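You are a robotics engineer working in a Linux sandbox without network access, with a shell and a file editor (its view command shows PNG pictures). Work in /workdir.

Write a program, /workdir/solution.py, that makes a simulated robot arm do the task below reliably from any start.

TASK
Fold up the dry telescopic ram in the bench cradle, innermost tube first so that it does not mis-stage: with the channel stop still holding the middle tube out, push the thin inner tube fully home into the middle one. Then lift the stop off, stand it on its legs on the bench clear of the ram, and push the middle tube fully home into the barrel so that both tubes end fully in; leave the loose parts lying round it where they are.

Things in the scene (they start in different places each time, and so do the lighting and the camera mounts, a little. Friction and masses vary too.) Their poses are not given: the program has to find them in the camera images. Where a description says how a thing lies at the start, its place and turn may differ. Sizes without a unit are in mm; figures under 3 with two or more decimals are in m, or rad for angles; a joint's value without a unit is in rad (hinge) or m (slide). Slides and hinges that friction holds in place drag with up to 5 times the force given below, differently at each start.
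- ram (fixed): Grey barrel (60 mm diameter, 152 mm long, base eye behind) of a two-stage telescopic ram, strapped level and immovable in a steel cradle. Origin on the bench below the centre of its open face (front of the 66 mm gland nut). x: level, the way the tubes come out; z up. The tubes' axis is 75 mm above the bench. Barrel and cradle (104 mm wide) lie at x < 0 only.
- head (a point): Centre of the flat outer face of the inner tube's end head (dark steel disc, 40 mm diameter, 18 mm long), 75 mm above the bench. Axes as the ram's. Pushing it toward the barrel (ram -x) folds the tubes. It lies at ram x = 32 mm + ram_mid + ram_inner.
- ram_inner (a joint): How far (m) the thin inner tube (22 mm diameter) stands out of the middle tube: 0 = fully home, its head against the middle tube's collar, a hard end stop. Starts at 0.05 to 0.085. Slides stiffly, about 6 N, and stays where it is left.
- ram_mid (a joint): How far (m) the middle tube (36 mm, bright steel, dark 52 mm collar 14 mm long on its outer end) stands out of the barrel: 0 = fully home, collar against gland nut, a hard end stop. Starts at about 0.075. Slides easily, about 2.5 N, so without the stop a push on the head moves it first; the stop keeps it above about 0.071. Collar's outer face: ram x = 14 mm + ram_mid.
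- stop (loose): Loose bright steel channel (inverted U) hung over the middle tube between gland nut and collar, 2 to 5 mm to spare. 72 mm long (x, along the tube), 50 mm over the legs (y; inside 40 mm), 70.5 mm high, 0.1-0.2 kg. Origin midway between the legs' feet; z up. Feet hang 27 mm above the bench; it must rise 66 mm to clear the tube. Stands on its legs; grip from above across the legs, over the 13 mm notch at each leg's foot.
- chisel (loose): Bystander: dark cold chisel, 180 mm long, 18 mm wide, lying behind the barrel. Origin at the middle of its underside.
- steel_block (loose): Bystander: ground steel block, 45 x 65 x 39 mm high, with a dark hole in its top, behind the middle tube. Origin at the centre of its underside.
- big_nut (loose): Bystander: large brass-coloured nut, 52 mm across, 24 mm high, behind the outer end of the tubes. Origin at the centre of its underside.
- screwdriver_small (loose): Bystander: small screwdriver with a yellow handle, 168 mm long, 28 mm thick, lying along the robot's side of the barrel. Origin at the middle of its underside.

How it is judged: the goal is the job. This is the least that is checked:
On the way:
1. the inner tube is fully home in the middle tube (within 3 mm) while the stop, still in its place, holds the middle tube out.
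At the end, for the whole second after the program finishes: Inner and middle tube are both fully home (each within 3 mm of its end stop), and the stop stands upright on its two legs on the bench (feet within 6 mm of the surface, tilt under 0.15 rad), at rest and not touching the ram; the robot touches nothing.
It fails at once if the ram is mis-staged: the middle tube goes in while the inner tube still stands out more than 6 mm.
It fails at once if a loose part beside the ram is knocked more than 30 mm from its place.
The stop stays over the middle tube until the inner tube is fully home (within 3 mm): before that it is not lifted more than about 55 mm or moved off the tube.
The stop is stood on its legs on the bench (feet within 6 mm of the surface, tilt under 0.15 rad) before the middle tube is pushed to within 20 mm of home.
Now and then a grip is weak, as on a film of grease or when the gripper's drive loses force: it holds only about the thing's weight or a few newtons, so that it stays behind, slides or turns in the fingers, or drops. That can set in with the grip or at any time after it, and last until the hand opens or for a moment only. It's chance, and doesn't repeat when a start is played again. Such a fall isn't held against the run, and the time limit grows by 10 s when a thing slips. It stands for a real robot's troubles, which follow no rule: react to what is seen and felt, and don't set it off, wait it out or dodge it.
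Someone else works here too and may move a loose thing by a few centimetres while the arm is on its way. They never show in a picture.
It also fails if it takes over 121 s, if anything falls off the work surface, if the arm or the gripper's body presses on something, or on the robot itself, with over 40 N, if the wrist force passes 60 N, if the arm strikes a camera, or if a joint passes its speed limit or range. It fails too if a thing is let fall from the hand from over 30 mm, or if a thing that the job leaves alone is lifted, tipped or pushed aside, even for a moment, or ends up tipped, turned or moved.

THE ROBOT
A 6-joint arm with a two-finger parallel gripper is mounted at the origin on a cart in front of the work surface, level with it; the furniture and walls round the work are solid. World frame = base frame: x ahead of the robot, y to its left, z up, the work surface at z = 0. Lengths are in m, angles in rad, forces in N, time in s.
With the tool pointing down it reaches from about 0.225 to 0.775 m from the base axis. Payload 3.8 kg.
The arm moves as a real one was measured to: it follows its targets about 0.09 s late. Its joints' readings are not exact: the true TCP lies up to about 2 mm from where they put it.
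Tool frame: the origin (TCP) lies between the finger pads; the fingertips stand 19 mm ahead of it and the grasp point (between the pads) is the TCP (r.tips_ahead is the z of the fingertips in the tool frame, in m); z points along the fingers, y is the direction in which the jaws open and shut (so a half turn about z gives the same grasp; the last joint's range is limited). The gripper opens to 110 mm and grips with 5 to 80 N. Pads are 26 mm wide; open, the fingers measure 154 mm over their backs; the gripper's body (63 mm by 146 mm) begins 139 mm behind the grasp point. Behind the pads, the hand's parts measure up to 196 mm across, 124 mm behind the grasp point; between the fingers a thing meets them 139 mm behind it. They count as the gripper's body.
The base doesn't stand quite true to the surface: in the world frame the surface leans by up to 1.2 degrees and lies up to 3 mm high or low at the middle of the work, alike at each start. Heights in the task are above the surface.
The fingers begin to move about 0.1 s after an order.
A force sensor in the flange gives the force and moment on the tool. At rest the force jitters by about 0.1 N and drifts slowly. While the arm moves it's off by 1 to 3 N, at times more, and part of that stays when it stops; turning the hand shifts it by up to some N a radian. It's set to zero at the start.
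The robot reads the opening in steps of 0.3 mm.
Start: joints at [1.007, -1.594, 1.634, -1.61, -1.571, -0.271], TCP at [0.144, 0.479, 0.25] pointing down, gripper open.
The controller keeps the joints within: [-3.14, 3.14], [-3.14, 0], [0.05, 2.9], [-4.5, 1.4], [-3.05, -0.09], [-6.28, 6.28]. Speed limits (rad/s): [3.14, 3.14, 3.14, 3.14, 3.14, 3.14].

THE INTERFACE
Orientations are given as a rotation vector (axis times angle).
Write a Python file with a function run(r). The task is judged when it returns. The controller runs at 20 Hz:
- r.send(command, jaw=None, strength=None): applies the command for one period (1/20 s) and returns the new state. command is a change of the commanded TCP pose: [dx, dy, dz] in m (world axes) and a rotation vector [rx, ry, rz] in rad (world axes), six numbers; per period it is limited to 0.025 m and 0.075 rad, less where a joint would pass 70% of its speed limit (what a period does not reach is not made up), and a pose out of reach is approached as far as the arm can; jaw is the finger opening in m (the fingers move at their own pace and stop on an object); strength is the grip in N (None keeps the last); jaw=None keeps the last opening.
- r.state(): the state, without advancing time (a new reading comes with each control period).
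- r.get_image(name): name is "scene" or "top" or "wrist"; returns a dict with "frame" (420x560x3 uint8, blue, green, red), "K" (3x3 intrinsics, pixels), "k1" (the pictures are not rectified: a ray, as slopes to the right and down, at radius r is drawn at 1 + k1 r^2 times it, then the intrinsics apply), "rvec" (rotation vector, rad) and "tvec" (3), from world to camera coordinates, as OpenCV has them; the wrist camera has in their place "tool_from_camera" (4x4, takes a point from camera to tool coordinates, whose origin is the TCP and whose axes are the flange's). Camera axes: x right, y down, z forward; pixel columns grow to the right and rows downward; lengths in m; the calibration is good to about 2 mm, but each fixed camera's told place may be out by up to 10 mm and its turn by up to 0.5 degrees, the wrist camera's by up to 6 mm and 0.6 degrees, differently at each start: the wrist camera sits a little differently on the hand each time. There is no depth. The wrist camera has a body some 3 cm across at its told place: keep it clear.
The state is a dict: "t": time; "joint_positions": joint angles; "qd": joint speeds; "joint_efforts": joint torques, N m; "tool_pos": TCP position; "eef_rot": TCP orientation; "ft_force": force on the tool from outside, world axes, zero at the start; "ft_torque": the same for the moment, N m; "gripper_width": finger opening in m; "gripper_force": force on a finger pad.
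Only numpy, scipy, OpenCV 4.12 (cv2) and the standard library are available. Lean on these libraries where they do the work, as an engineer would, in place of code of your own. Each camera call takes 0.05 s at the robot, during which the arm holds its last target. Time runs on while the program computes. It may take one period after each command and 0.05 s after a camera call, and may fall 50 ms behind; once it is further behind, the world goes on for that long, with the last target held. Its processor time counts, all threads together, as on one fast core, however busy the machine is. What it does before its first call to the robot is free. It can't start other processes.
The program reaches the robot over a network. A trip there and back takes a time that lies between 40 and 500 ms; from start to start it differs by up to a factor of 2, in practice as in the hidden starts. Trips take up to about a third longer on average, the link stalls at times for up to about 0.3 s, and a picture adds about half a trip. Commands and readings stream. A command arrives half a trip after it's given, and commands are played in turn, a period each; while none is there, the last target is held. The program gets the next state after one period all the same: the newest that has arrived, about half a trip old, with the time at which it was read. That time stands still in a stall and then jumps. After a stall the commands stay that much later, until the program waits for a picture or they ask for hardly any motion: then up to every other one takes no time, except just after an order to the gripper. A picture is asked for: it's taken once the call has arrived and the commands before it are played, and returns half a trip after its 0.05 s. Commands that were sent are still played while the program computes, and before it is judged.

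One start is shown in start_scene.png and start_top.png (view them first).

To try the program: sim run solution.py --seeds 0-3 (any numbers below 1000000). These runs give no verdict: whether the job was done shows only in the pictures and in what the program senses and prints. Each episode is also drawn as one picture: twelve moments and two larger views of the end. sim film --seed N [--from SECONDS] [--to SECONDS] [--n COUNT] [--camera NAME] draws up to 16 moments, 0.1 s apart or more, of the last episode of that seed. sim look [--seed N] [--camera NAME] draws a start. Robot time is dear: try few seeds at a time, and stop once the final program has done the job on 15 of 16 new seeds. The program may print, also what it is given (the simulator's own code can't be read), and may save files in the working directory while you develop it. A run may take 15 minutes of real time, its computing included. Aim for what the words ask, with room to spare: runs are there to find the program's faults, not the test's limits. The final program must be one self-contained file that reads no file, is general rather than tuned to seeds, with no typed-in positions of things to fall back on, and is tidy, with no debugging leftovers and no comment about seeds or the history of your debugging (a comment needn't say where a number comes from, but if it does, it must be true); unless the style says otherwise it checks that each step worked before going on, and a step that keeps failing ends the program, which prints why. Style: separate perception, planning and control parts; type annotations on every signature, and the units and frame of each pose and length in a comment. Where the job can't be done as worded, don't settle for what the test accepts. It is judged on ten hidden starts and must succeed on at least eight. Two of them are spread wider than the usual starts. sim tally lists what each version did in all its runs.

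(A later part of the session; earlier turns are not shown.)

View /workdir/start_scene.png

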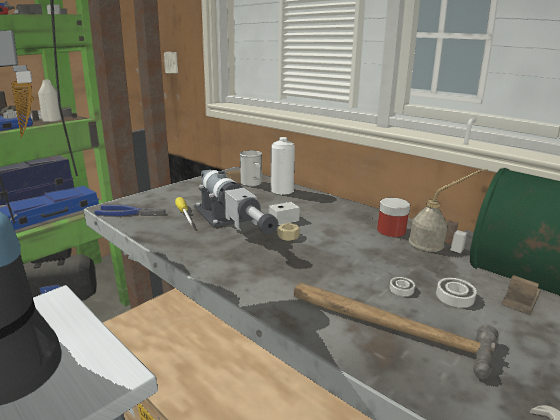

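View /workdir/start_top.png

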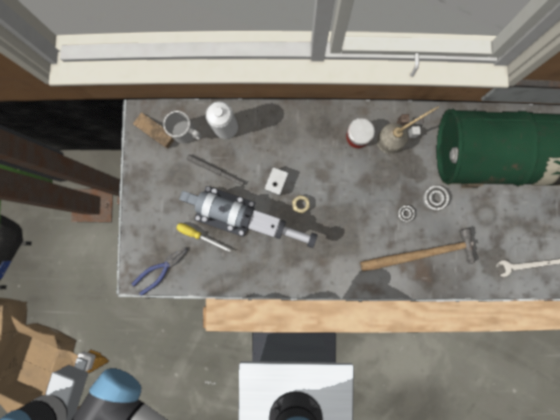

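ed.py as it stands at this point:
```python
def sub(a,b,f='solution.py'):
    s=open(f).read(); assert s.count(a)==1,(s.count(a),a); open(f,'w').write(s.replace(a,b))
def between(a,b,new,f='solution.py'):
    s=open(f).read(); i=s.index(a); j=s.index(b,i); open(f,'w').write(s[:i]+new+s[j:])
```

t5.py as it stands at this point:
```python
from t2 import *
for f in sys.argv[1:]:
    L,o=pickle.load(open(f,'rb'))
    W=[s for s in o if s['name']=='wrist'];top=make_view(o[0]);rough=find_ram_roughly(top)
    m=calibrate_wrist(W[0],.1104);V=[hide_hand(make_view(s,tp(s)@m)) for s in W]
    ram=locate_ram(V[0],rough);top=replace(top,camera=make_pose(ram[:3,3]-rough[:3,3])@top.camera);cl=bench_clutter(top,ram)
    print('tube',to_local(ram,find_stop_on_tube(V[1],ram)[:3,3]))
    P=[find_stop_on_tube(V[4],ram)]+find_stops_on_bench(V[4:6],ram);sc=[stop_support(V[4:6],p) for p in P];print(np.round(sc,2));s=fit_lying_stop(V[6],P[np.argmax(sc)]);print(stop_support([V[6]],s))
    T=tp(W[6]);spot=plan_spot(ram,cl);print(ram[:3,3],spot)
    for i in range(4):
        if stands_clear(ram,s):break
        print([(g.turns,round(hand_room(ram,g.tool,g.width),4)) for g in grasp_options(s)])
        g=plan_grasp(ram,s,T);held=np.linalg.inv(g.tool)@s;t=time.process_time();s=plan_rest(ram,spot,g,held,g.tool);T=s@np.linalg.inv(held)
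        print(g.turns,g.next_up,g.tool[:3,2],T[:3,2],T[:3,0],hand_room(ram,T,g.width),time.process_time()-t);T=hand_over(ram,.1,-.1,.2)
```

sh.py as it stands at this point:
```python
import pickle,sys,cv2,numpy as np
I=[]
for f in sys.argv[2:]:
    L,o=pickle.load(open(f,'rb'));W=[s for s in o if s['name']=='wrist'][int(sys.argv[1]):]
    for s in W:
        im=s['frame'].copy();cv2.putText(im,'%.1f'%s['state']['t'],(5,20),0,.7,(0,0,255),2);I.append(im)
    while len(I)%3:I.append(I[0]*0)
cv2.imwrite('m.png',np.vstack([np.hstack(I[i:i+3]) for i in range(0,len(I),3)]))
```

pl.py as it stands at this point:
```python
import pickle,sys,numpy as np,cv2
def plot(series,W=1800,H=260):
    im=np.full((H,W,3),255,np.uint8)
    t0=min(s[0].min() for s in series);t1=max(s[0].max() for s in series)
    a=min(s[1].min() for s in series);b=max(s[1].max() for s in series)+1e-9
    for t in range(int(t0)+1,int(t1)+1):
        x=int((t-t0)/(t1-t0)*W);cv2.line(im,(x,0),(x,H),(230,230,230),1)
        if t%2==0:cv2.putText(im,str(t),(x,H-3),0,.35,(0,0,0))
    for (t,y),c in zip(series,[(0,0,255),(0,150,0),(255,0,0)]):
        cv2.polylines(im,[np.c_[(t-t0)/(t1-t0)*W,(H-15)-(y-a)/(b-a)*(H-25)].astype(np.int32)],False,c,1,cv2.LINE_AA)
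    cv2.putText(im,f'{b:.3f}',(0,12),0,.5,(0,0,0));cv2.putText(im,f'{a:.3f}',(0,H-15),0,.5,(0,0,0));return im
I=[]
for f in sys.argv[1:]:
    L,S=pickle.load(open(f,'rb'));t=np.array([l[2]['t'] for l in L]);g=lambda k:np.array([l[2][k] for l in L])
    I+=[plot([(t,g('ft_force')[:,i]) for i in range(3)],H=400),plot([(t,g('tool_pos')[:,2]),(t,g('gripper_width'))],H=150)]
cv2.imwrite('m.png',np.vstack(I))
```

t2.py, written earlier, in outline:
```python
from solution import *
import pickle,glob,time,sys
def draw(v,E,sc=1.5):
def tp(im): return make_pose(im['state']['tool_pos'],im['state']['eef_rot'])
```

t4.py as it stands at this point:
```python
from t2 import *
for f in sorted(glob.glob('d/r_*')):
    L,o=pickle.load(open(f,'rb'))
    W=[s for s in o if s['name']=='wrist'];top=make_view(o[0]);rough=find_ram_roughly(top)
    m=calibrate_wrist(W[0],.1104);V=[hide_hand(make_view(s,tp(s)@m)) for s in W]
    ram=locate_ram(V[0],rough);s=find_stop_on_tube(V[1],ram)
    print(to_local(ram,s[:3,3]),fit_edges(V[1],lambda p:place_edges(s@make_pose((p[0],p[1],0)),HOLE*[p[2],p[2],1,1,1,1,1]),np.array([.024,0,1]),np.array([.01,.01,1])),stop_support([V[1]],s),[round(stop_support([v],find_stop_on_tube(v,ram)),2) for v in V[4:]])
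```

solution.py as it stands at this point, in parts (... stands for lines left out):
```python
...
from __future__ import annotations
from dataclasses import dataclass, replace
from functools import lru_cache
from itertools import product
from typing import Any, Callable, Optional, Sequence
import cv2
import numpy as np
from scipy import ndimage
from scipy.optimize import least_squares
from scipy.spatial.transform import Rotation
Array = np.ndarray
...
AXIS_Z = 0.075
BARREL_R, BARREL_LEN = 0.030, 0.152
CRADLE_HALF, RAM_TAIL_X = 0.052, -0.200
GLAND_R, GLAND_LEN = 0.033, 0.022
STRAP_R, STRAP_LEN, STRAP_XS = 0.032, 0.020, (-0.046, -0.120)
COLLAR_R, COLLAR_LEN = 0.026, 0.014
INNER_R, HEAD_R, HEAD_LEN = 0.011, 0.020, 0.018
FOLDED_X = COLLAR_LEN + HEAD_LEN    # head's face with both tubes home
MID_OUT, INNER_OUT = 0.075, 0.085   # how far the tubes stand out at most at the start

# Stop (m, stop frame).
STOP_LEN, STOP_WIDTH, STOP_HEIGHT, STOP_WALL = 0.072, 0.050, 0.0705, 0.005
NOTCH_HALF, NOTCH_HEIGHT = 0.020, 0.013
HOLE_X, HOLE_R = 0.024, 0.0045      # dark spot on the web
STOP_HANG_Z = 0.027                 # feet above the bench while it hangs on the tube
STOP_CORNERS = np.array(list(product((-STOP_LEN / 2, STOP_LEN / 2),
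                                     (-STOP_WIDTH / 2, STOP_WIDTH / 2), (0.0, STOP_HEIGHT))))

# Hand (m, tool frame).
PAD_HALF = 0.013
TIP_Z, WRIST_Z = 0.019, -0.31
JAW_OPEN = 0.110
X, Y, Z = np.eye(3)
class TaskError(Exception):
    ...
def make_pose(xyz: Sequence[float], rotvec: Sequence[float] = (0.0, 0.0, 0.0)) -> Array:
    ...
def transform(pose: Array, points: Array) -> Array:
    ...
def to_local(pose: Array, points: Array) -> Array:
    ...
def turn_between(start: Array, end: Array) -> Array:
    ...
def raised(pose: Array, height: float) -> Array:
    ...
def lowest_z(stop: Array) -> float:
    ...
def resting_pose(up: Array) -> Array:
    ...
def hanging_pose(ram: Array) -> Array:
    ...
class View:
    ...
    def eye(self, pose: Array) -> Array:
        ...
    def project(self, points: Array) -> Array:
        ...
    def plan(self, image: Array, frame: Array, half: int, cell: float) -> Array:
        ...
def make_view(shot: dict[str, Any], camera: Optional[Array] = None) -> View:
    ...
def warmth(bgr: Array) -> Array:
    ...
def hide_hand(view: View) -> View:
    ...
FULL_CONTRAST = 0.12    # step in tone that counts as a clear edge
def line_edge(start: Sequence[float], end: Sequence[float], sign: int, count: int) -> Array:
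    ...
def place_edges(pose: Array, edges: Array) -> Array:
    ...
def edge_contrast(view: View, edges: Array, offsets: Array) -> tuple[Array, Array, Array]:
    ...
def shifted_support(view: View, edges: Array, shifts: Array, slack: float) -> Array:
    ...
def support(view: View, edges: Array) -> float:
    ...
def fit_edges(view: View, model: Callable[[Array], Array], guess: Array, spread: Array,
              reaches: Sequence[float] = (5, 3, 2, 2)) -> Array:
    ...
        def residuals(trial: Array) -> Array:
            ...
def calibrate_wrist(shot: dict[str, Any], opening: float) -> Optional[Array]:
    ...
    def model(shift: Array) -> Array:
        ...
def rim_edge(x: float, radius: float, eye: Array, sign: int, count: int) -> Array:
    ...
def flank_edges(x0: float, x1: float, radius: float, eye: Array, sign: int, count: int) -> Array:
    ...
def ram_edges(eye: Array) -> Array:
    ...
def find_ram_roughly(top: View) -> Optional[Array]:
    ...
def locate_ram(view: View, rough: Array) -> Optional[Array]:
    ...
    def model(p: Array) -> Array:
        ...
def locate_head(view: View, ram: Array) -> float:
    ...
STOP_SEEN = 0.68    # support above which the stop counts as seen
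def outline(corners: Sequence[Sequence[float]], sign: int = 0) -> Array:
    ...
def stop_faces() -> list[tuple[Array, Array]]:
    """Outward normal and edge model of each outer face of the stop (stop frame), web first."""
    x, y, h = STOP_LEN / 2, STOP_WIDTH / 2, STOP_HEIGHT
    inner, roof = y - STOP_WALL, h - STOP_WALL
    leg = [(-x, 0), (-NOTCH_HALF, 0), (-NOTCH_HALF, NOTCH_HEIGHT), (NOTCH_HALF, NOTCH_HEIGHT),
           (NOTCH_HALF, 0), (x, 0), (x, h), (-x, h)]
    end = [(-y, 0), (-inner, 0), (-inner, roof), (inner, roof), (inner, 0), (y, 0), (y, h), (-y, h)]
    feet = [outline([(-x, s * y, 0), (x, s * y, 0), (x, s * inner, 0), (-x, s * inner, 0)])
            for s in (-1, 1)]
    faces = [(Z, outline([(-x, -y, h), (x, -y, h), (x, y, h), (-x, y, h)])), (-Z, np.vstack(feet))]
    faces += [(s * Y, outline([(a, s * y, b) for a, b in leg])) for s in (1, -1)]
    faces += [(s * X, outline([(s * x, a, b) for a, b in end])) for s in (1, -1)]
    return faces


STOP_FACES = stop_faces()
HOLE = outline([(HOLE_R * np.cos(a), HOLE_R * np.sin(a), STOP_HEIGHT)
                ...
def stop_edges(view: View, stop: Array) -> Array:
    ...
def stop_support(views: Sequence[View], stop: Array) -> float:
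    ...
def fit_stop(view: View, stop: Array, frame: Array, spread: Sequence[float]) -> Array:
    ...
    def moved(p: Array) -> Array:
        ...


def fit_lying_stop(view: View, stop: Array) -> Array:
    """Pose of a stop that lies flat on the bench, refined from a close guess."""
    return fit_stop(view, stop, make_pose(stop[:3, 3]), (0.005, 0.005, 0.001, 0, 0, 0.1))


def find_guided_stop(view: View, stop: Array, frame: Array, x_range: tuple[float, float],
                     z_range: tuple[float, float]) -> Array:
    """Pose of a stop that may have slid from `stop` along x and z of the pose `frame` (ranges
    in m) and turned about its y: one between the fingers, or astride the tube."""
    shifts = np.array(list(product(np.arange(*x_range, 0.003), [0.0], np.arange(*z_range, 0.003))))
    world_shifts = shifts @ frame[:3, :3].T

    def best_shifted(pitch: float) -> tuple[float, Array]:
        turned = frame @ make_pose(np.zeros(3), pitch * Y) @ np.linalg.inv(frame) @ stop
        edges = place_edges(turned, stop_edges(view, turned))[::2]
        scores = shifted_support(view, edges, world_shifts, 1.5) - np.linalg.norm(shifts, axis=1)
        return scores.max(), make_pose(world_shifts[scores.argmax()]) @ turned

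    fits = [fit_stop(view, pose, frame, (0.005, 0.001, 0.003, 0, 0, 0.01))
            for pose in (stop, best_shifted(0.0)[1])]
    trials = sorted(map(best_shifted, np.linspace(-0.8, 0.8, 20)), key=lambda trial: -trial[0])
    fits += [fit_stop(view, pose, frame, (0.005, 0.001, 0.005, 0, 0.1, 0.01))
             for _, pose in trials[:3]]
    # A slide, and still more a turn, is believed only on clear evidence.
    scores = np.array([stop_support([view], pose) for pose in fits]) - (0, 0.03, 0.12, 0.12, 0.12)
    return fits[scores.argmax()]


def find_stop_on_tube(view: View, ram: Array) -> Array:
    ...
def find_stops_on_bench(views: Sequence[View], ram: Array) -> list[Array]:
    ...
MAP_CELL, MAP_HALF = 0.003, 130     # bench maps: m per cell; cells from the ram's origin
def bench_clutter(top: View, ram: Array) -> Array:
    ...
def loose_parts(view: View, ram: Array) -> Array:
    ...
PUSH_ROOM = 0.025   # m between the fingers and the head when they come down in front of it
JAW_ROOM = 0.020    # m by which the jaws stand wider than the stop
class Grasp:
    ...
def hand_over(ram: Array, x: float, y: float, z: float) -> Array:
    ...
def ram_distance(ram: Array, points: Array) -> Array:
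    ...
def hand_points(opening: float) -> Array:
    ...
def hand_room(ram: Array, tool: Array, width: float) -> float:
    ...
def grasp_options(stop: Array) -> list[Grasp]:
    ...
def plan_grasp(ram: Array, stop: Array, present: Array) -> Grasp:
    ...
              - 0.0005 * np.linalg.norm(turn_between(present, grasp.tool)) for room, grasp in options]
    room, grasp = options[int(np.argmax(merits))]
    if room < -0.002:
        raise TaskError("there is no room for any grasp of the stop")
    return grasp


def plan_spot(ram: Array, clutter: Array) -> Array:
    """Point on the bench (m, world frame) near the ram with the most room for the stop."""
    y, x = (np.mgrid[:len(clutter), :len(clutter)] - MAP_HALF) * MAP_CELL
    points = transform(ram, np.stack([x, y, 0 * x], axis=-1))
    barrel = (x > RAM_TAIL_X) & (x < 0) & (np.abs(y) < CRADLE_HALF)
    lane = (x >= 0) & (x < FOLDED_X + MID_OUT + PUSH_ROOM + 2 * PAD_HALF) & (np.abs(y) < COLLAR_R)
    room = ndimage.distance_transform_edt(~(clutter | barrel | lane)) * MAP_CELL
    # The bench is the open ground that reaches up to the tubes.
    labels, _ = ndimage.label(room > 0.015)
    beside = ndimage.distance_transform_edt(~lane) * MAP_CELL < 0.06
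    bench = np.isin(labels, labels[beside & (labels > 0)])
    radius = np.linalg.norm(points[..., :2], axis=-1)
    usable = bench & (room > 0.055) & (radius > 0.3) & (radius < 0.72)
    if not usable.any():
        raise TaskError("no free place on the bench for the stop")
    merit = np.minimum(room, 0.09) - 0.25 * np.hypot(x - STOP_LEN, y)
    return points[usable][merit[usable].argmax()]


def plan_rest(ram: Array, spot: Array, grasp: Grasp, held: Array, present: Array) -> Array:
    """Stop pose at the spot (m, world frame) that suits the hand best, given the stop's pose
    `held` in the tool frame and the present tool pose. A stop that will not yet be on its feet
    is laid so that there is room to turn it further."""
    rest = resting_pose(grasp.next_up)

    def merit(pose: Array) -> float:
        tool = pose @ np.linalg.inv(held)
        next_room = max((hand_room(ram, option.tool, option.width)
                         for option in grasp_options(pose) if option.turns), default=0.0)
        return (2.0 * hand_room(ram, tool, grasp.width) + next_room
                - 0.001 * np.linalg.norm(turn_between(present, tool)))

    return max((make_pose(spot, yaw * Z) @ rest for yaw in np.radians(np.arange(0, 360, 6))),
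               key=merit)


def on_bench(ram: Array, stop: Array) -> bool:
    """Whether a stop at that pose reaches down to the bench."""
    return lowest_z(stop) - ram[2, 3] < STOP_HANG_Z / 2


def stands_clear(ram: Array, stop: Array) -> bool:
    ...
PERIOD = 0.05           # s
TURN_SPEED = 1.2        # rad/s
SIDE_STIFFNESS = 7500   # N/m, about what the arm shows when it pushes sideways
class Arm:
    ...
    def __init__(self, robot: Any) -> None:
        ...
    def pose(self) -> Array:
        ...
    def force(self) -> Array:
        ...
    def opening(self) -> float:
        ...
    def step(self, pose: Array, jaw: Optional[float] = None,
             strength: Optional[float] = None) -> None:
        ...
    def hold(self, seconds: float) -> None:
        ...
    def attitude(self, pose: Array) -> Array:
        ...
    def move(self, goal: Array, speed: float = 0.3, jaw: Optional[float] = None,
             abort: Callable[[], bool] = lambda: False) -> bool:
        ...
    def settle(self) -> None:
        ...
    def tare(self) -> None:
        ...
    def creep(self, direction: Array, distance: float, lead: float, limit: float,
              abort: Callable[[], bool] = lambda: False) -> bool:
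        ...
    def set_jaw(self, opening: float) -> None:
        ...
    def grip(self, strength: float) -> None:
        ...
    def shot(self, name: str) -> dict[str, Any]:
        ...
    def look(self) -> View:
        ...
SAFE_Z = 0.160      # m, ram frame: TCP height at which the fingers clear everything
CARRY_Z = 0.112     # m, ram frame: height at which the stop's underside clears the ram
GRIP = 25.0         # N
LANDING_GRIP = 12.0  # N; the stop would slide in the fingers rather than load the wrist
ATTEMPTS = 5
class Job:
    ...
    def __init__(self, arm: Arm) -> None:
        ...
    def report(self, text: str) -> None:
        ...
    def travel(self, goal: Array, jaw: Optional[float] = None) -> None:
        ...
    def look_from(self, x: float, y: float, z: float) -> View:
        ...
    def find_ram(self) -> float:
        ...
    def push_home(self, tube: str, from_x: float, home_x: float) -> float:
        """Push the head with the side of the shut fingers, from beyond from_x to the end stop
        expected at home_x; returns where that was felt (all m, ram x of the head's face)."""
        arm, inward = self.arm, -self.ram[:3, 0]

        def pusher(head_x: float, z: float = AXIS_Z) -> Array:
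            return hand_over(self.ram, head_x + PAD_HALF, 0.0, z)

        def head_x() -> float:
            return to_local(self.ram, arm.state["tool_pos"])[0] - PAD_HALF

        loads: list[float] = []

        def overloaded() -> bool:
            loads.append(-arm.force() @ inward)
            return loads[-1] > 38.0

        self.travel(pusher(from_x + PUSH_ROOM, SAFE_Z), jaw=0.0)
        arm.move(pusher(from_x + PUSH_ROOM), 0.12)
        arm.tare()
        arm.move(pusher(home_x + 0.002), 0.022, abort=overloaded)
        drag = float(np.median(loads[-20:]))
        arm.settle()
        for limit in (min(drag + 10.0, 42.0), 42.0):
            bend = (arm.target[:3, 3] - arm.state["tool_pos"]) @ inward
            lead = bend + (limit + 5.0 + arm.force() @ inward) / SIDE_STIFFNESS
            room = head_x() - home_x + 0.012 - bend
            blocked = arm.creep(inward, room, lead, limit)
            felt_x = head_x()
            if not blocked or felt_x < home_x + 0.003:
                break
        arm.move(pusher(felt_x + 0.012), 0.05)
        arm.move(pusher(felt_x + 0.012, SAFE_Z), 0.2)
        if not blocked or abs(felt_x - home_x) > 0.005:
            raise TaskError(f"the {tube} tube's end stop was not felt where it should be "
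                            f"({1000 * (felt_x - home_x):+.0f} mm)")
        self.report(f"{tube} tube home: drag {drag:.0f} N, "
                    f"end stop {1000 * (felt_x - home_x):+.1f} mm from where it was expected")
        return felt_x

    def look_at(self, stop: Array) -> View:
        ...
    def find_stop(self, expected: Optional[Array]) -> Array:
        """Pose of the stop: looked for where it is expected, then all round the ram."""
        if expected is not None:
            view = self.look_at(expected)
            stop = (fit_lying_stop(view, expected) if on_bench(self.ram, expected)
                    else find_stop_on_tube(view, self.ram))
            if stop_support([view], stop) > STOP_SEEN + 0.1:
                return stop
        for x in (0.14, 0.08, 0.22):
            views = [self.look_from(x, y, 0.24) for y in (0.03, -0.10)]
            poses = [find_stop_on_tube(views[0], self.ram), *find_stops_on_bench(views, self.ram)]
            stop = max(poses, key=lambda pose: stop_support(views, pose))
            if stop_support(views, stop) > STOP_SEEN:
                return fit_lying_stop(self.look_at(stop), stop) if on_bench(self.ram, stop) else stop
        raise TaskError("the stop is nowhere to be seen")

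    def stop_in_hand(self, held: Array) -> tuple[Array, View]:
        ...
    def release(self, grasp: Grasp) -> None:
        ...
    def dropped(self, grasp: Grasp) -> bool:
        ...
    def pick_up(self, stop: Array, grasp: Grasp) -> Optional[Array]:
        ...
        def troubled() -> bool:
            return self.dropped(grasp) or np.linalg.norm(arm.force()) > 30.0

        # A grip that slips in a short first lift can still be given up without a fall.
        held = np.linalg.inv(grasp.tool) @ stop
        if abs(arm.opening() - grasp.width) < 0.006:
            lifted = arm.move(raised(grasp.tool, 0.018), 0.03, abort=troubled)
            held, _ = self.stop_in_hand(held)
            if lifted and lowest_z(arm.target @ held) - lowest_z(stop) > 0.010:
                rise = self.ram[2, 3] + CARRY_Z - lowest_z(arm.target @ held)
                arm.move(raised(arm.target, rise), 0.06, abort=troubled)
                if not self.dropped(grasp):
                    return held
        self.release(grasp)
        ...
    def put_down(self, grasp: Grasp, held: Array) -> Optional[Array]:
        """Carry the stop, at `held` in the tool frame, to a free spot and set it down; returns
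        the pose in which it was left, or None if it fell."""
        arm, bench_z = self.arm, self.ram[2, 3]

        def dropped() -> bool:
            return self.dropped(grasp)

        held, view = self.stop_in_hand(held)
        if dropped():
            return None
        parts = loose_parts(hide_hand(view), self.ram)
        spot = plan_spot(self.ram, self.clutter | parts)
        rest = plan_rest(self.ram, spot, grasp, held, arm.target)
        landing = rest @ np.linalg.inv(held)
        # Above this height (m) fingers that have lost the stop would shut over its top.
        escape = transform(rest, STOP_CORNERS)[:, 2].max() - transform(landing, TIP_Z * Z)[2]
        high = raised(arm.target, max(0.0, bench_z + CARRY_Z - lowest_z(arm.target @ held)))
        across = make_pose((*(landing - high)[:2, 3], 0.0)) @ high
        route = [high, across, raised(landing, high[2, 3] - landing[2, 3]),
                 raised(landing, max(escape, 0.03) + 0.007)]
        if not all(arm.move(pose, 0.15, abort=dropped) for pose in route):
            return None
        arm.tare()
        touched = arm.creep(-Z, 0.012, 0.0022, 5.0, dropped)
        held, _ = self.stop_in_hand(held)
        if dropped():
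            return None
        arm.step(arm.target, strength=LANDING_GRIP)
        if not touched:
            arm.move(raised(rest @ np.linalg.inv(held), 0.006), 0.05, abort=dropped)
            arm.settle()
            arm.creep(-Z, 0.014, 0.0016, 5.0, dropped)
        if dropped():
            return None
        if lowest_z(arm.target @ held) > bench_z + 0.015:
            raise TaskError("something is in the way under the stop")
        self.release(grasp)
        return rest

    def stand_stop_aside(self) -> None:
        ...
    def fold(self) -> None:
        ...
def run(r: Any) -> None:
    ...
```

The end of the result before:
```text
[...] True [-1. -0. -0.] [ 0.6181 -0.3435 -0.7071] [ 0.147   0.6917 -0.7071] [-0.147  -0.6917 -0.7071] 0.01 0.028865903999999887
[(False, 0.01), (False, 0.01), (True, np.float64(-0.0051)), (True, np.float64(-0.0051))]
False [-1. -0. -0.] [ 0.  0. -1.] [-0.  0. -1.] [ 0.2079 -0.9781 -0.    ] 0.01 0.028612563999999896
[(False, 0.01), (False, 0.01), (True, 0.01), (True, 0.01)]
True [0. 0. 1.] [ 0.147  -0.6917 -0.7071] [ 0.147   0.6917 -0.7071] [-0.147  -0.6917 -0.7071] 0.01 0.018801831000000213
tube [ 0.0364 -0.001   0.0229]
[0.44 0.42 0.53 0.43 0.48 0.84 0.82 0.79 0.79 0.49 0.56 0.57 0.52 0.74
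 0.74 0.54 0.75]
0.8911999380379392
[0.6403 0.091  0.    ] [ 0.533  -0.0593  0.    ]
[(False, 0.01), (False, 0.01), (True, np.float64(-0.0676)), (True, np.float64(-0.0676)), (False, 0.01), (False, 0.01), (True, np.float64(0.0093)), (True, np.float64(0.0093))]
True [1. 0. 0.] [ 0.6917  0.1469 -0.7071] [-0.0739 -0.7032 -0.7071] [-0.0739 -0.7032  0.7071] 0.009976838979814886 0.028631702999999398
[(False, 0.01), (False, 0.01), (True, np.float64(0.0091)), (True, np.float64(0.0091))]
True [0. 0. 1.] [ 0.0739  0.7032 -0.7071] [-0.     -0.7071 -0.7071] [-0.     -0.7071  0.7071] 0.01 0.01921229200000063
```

```bash
cd /workdir; python3 - <<'E'
from ed import *
sub("HOLE_X, HOLE_R = 0.024, 0.0045 ","HOLE_X, HOLE_R = 0.0245, 0.0045")
sub('''    return faces
''','''    floor = [line_edge((s * x, -inner, roof), (s * x, inner, roof), 0, 16) for s in (-1, 1)]
    return faces + [(-Z, np.vstack(floor))]
''')
sub("of each outer face of the stop","of each face of the stop")
sub('''def plan_spot(ram: Array, clutter: Array) -> Array:
    """Point on the bench (m, world frame) near the ram with the most room for the stop."""''','''def plan_spots(ram: Array, clutter: Array) -> list[Array]:
    """Points on the bench (m, world frame) with room for the stop, the nearest roomy one first."""''')
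sub('''    return points[usable][merit[usable].argmax()]
''','''    spots = []
    while usable.any() and len(spots) < 6:
        spots.append(points[usable][merit[usable].argmax()])
        usable &= np.linalg.norm(points - spots[-1], axis=-1) > 0.04
    return spots
''')
between('def plan_rest(','def on_bench','''def plan_rest(ram: Array, spots: list[Array], grasp: Grasp, held: Array, present: Array) -> Array:
    """Stop pose at one of the spots (m, world frame) that suits the hand, given the stop's pose
    `held` in the tool frame and the present tool pose. A stop that will not yet be on its feet
    is laid so that there is room to turn it further."""
    rest = resting_pose(grasp.next_up)

    def merit(pose: Array) -> float:
        tool = pose @ np.linalg.inv(held)
        next_room = max((hand_room(ram, option.tool, option.width)
                         for option in grasp_options(pose) if option.turns), default=0.01)
        return (2.0 * hand_room(ram, tool, grasp.width) + next_room
                - 0.001 * np.linalg.norm(turn_between(present, tool)))

    options = []
    for spot in spots:
        poses = [make_pose(spot, yaw * Z) @ rest for yaw in np.radians(np.arange(0, 360, 6))]
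        options.append(max(poses, key=merit))
        if merit(options[-1]) > 0.025:
            break
    return max(options, key=merit)


''')
sub('''        spot = plan_spot(self.ram, self.clutter | parts)
        rest = plan_rest(self.ram, spot,''','''        spots = plan_spots(self.ram, self.clutter | parts)
        rest = plan_rest(self.ram, spots,''')
between('''            if stop_support(views, stop) > STOP_SEEN:''','''        raise TaskError("the stop is nowhere''','''            if stop_support(views, stop) < STOP_SEEN:
                continue
            if not on_bench(self.ram, stop):
                return stop
            views.append(self.look_at(stop))
            poses = [fit_lying_stop(views[-1], pose) for pose in poses[1:]]
            return max(poses, key=lambda pose: stop_support(views, pose))
''')
E
sed -i 's/plan_spot(/plan_spots(/' t5.py; python3 t5.py d/r_1799214198503.pk d/r_1799214250240.pk
t(){ (cat solution.py; echo "DZ,DL=$2,$3"; cat drop.py rec.py) > dev_$1.py; sim run dev_$1.py --seeds $1; }
t 8 0.06 0.003; t 9 0.06 0.025
```

```text
tube [ 0.0366 -0.0005  0.0252]
[0.51 0.46 0.57 0.54 0.55 0.95 0.77 0.93 0.91 0.67 0.7  0.7  0.66 0.86
 0.83 0.85 0.87]
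0.9945062281172952
[ 0.5058  0.058  -0.0023] [array([ 0.4002,  0.0323, -0.0023]), array([ 0.395 , -0.0431, -0.0023]), array([ 0.5331, -0.2006, -0.0023]), array([ 0.6874, -0.0955, -0.0023]), array([ 0.6243, -0.2026, -0.0023]), array([ 0.6605, -0.1728, -0.0023])]
[(False, np.float64(0.0018)), (False, np.float64(0.0018)), (True, np.float64(0.0013)), (True, np.float64(0.0013)), (False, np.float64(-0.0085)), (False, np.float64(-0.0085)), (True, np.float64(-0.0327)), (True, np.float64(-0.0327))]
True [-1. -0. -0.] [ 0.6182 -0.3432 -0.7071] [-0.0739  0.7032 -0.7071] [ 0.0739 -0.7032 -0.7071] 0.01 0.05982006699999998
[(False, np.float64(0.0083)), (False, np.float64(0.0083)), (True, 0.01), (True, 0.01)]
True [0. 0. 1.] [ 0.0739 -0.7032 -0.7071] [ 0.147   0.6917 -0.7071] [-0.147  -0.6917 -0.7071] 0.01 0.020389782999999717
tube [ 0.0364 -0.001   0.0229]
[0.44 0.42 0.54 0.43 0.48 0.87 0.87 0.86 0.78 0.49 0.56 0.57 0.52 0.74
 0.67 0.54 0.75]
0.9285661747426162
[0.6403 0.091  0.    ] [array([ 0.533 , -0.0593,  0.    ]), array([ 0.5135, -0.0235,  0.    ]), array([0.5022, 0.0171, 0.    ]), array([ 0.5319, -0.0993,  0.    ]), array([ 0.493 , -0.0582,  0.    ]), array([0.4745, 0.0482, 0.    ])]
[(False, 0.01), (False, 0.01), (True, np.float64(-0.0671)), (True, np.float64(-0.0671)), (False, 0.01), (False, 0.01), (True, np.float64(0.0094)), (True, np.float64(0.0094))]
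True [1. 0. 0.] [ 0.6927  0.1419 -0.7071] [-0.0739 -0.7032 -0.7071] [-0.0739 -0.7032  0.7071] 0.009976838979814886 0.029945865000000182
[(False, 0.01), (False, 0.01), (True, np.float64(0.0091)), (True, np.float64(0.0091))]
True [0. 0. 1.] [ 0.0739  0.7032 -0.7071] [-0.     -0.7071 -0.7071] [-0.     -0.7071  0.7071] 0.01 0.019443772999999887
seed 8: ran (119.64 s, 4.61 s of it while the program computed)
  peaks (forces smoothed over 0.04 s; joint_speed as a share of its limit): {'wrist_N': 28.6, 'joint_speed': 0.42}
  printed:
     16.1 s  inner tube home: drag 13 N, end stop -1.8 mm from where it was expected
    DROP 25.5917
     26.4 s  the stop fell
     56.8 s  the stop is set down
     80.7 s  the stop is set down
    103.9 s  the stop is set down
    106.6 s  the stop stands on its legs, clear of the ram
    117.2 s  middle tube home: drag 13 N, end stop -0.1 mm from where it was expected
    d/r_1799214488414.pk
seed 8 drawn, picture: /workdir/pics/film_12_8.png
1 run
seed 9: ran (120.95 s, 6.49 s of it while the program computed)
  peaks (forces smoothed over 0.04 s; joint_speed as a share of its limit): {'wrist_N': 24.68, 'joint_speed': 0.38}
  printed:
     17.2 s  inner tube home: drag 13 N, end stop -0.8 mm from where it was expected
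    DROP 27.2833
     28.2 s  the stop fell
     44.5 s  the grip on the stop did not hold
     71.1 s  the stop is set down
    104.5 s  the stop is set down
    107.3 s  the stop stands on its legs, clear of the ram
    118.5 s  middle tube home: drag 5 N, end stop -0.2 mm from where it was expected
    d/r_1799214579970.pk
seed 9 drawn, picture: /workdir/pics/film_13_9.png
1 run
```

```bash
cd /workdir; python3 sh.py 4 d/r_1799214579970.pk; python3 -c "
import cv2;a=cv2.imread('m.png');cv2.imwrite('m1.png',cv2.resize(a,None,fx=.7,fy=.7))"; python3 sh.py 4 d/r_1799214488414.pk;python3 -c "
import cv2;a=cv2.imread('m.png');cv2.imwrite('m0.png',cv2.resize(a,None,fx=.7,fy=.7))"; python3 pl.py d/r_1799214488414.pk d/r_1799214579970.pk
```

View /workdir/m0.png

View /workdir/m1.png

View /workdir/m.png

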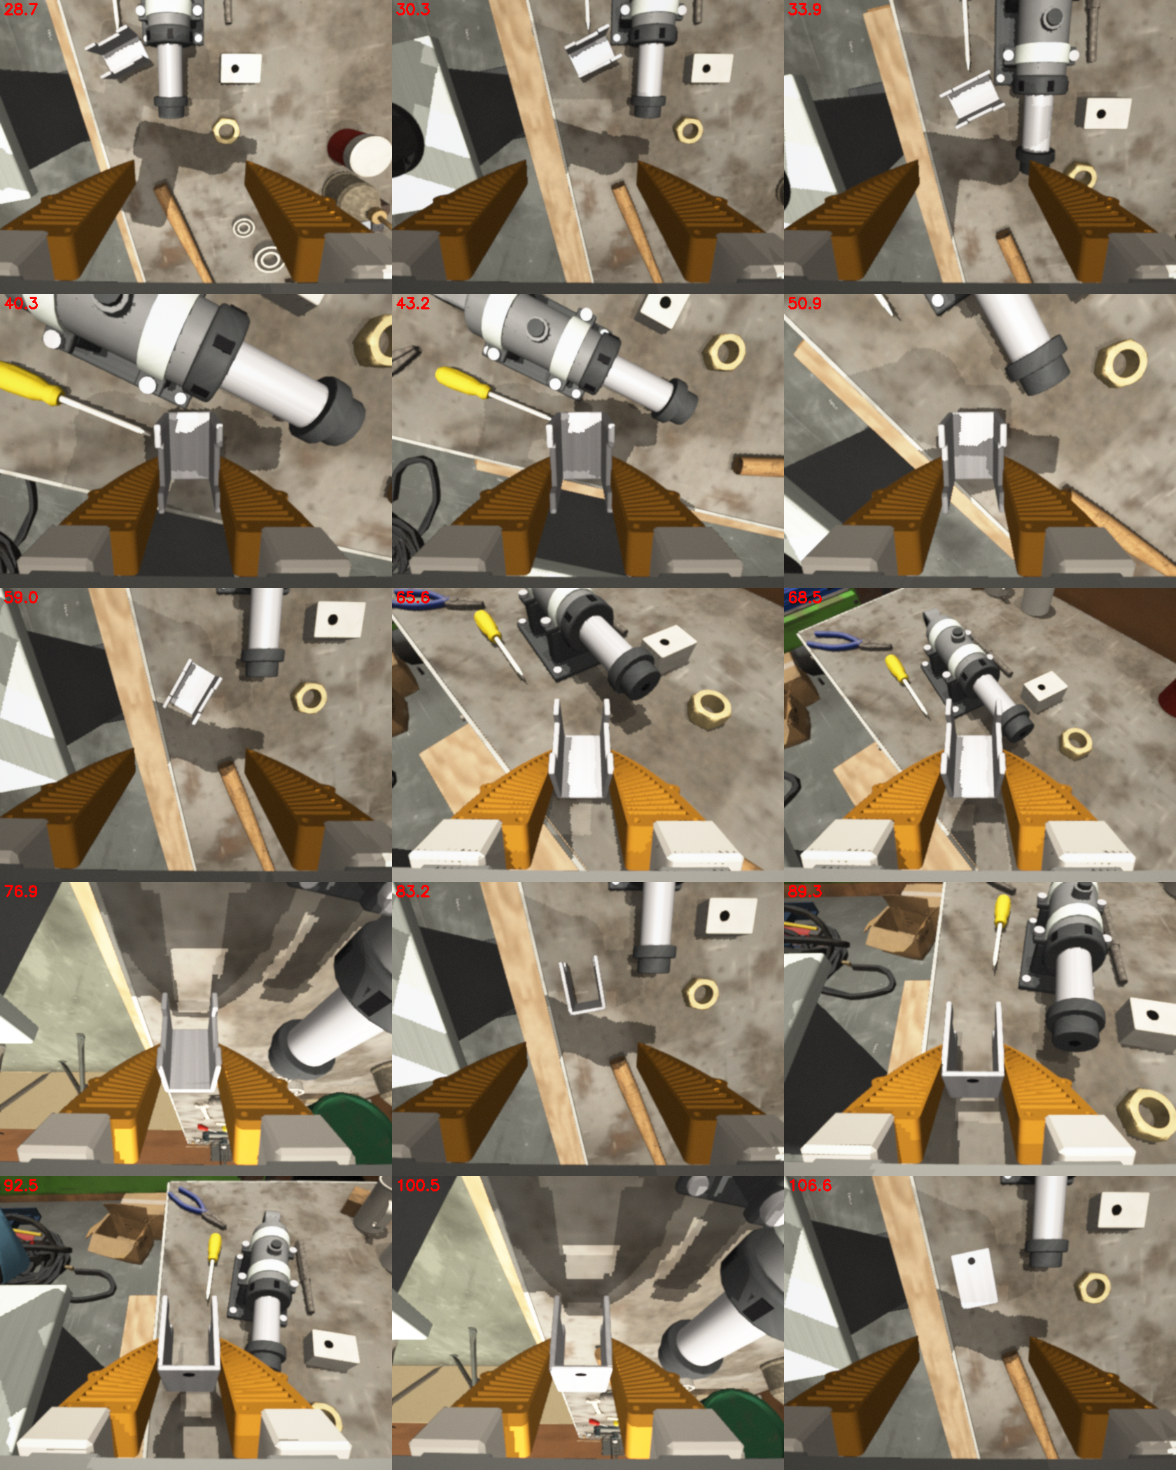

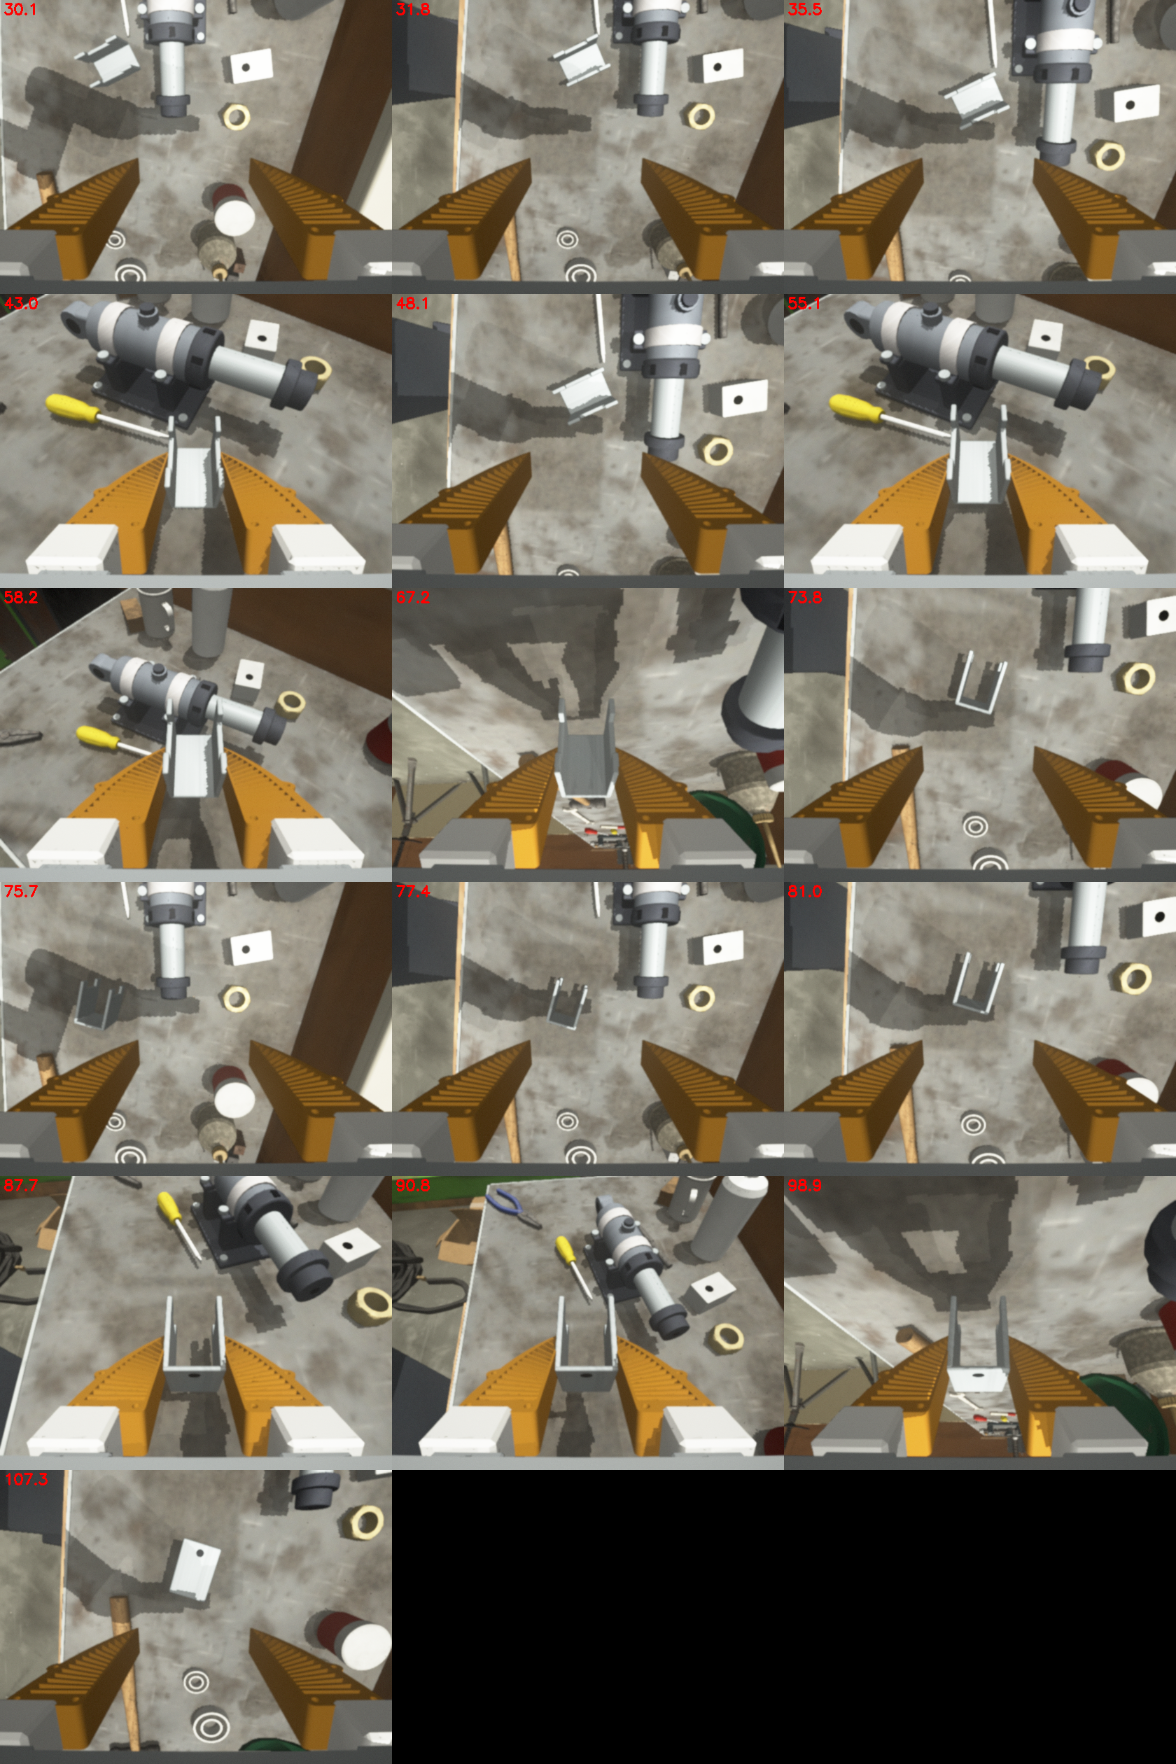

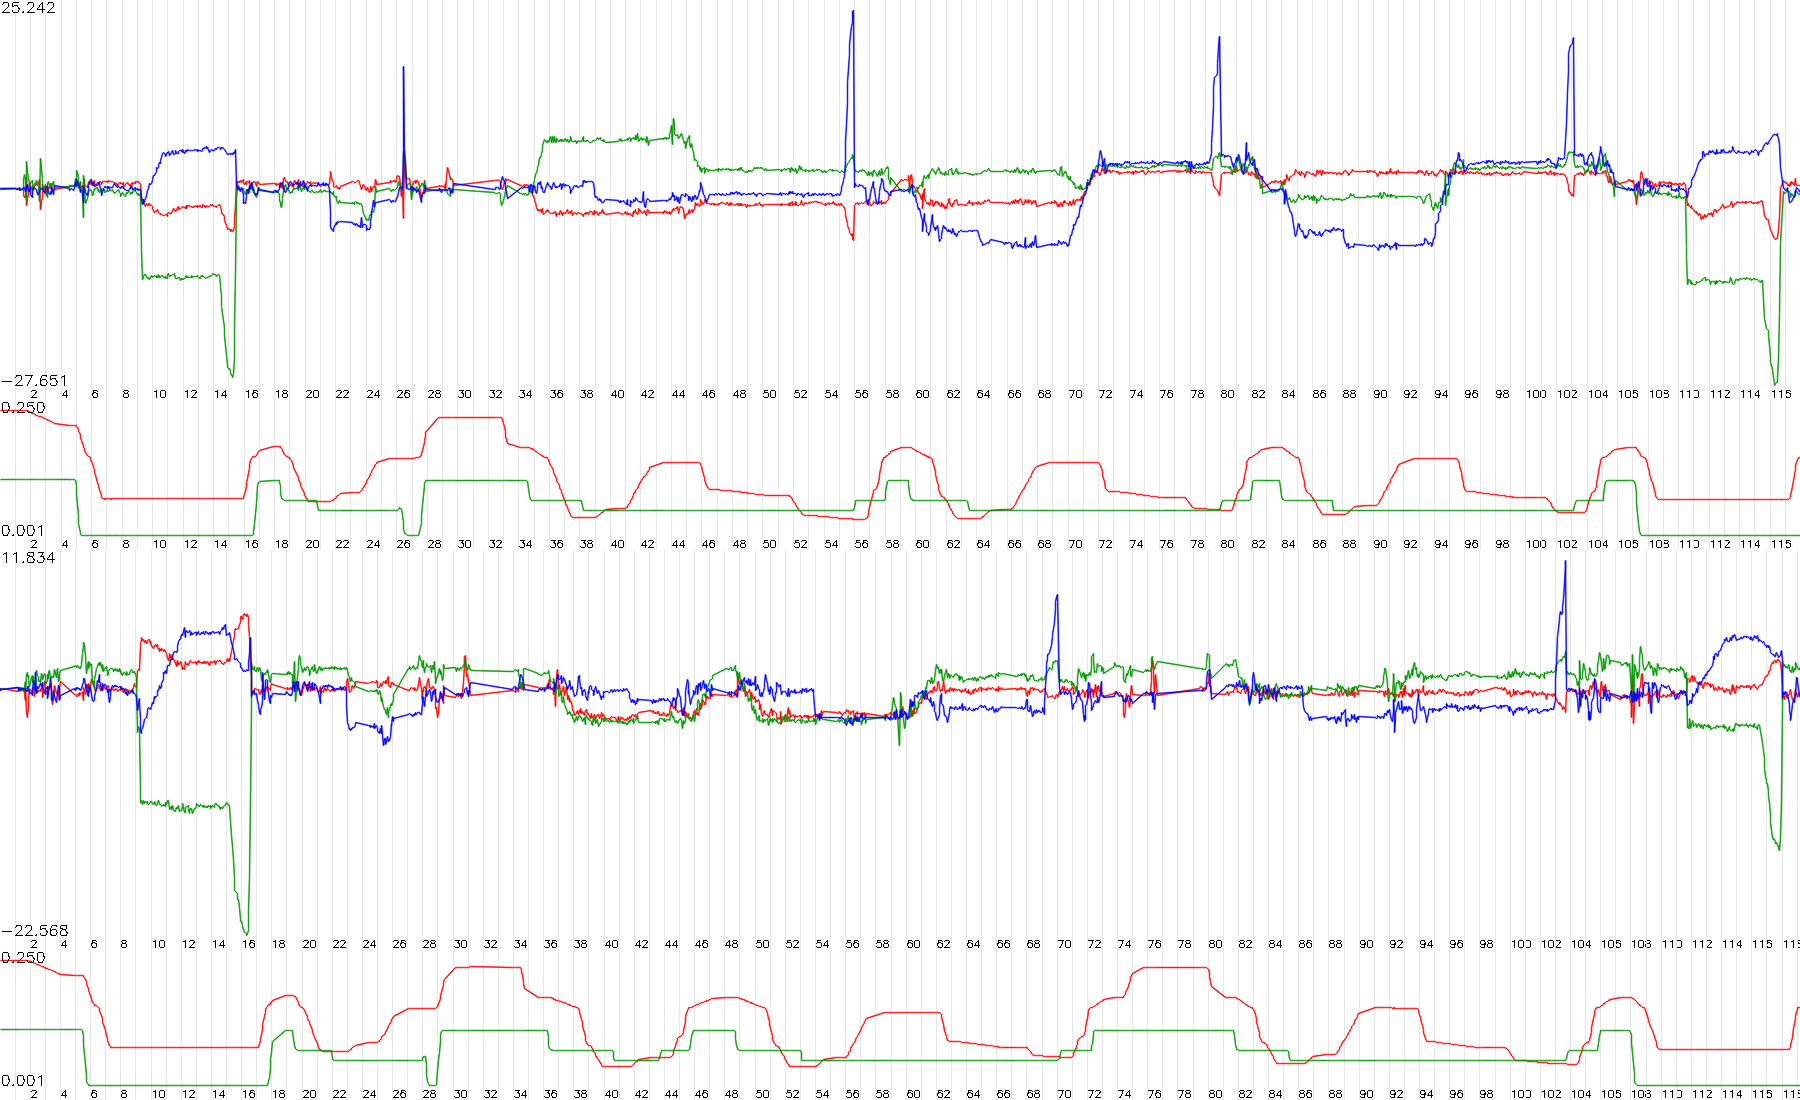

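```bash
cd /workdir; python3 - <<'E'
from ed import *
sub('''def find_guided_stop(''','''def find_lying_stop_near(view: View, stop: Array) -> Array:
    """Most likely pose of a stop that was left on the bench at that pose, give or take 3 cm."""
    steps = np.arange(-0.030, 0.031, 0.003)
    shifts = np.array(list(product(steps, steps, [0.0])))
    scores = shifted_support(view, place_edges(stop, stop_edges(view, stop)), shifts, 1.5)
    shift = shifts[(scores - np.linalg.norm(shifts, axis=1)).argmax()]
    return fit_lying_stop(view, make_pose(shift) @ stop)


def find_guided_stop(''')
sub("(fit_lying_stop(view, expected) if","(find_lying_stop_near(view, expected) if")
sub('''                arm.move(raised(arm.target, rise), 0.06, abort=troubled)
                if not self.dropped(grasp):
                    return held
''','''                if arm.move(raised(arm.target, rise), 0.06, abort=troubled):
                    return held
                if not self.dropped(grasp):
                    raise TaskError("the stop jammed on its way up")
''')
sub('''            arm.settle()
            arm.creep(-Z, 0.014, 0.0016, 5.0, dropped)
''','''            arm.settle()
        arm.creep(-Z, max(0.0, lowest_z(arm.target @ held) - bench_z) + 0.008, 0.0016, 5.0, dropped)
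''')
E
cat > t4.py <<'E'
from t2 import *
import solution
ss=solution.shifted_support
for f in sorted(glob.glob('d/r_*')):
    L,o=pickle.load(open(f,'rb'))
    W=[s for s in o if s['name']=='wrist'];top=make_view(o[0]);rough=find_ram_roughly(top)
    m=calibrate_wrist(W[0],.1104);v=hide_hand(make_view(W[0],tp(W[0])@m))
    ram=locate_ram(v,rough);keep=[]
    solution.shifted_support=lambda *a:(keep.append(ss(*a)),keep[-1])[1]
    h=locate_head(v,ram);solution.shifted_support=ss
    sc=ndimage.gaussian_filter1d(keep[0],1.5);i=sc.argmax();o2=sc.copy();o2[max(0,i-12):i+12]=0
    c=next(l[2] for l in L if l[2]['t']>7.5 and l[2]['ft_force']@ram[:3,0]>4.5)
    print(round(h,4),round(to_local(ram,c['tool_pos'])[0]-.013,4),sc.max().round(2),o2.max().round(2),ram[:3,3],np.degrees(np.arctan2(ram[1,0],ram[0,0])).round())
E
python3 t4.py
```

```text
0.171 0.1711 0.9 0.65 [ 0.6258  0.127  -0.0015] -86.0
0.1835 0.1827 0.84 0.73 [ 0.5977  0.0747 -0.0042] -106.0
0.1695 0.1686 0.97 0.6 [ 0.5969  0.2345 -0.0009] -99.0
0.17 0.1698 0.87 0.68 [ 0.6186  0.1252 -0.0022] -106.0
0.1795 0.1793 0.96 0.63 [ 0.4988  0.0875 -0.0022] -94.0
0.189 0.1862 1.0 0.66 [ 0.5314  0.0572 -0.0065] -100.0
0.167 0.1671 1.0 0.71 [ 0.5058  0.058  -0.0023] -101.0
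0.186 0.1857 1.0 0.64 [0.6403 0.091  0.    ] -79.0
0.167 0.167 1.0 0.71 [ 0.5058  0.058  -0.0026] -101.0
0.1865 0.1857 1.0 0.63 [ 0.6403  0.0911 -0.0002] -79.0
```

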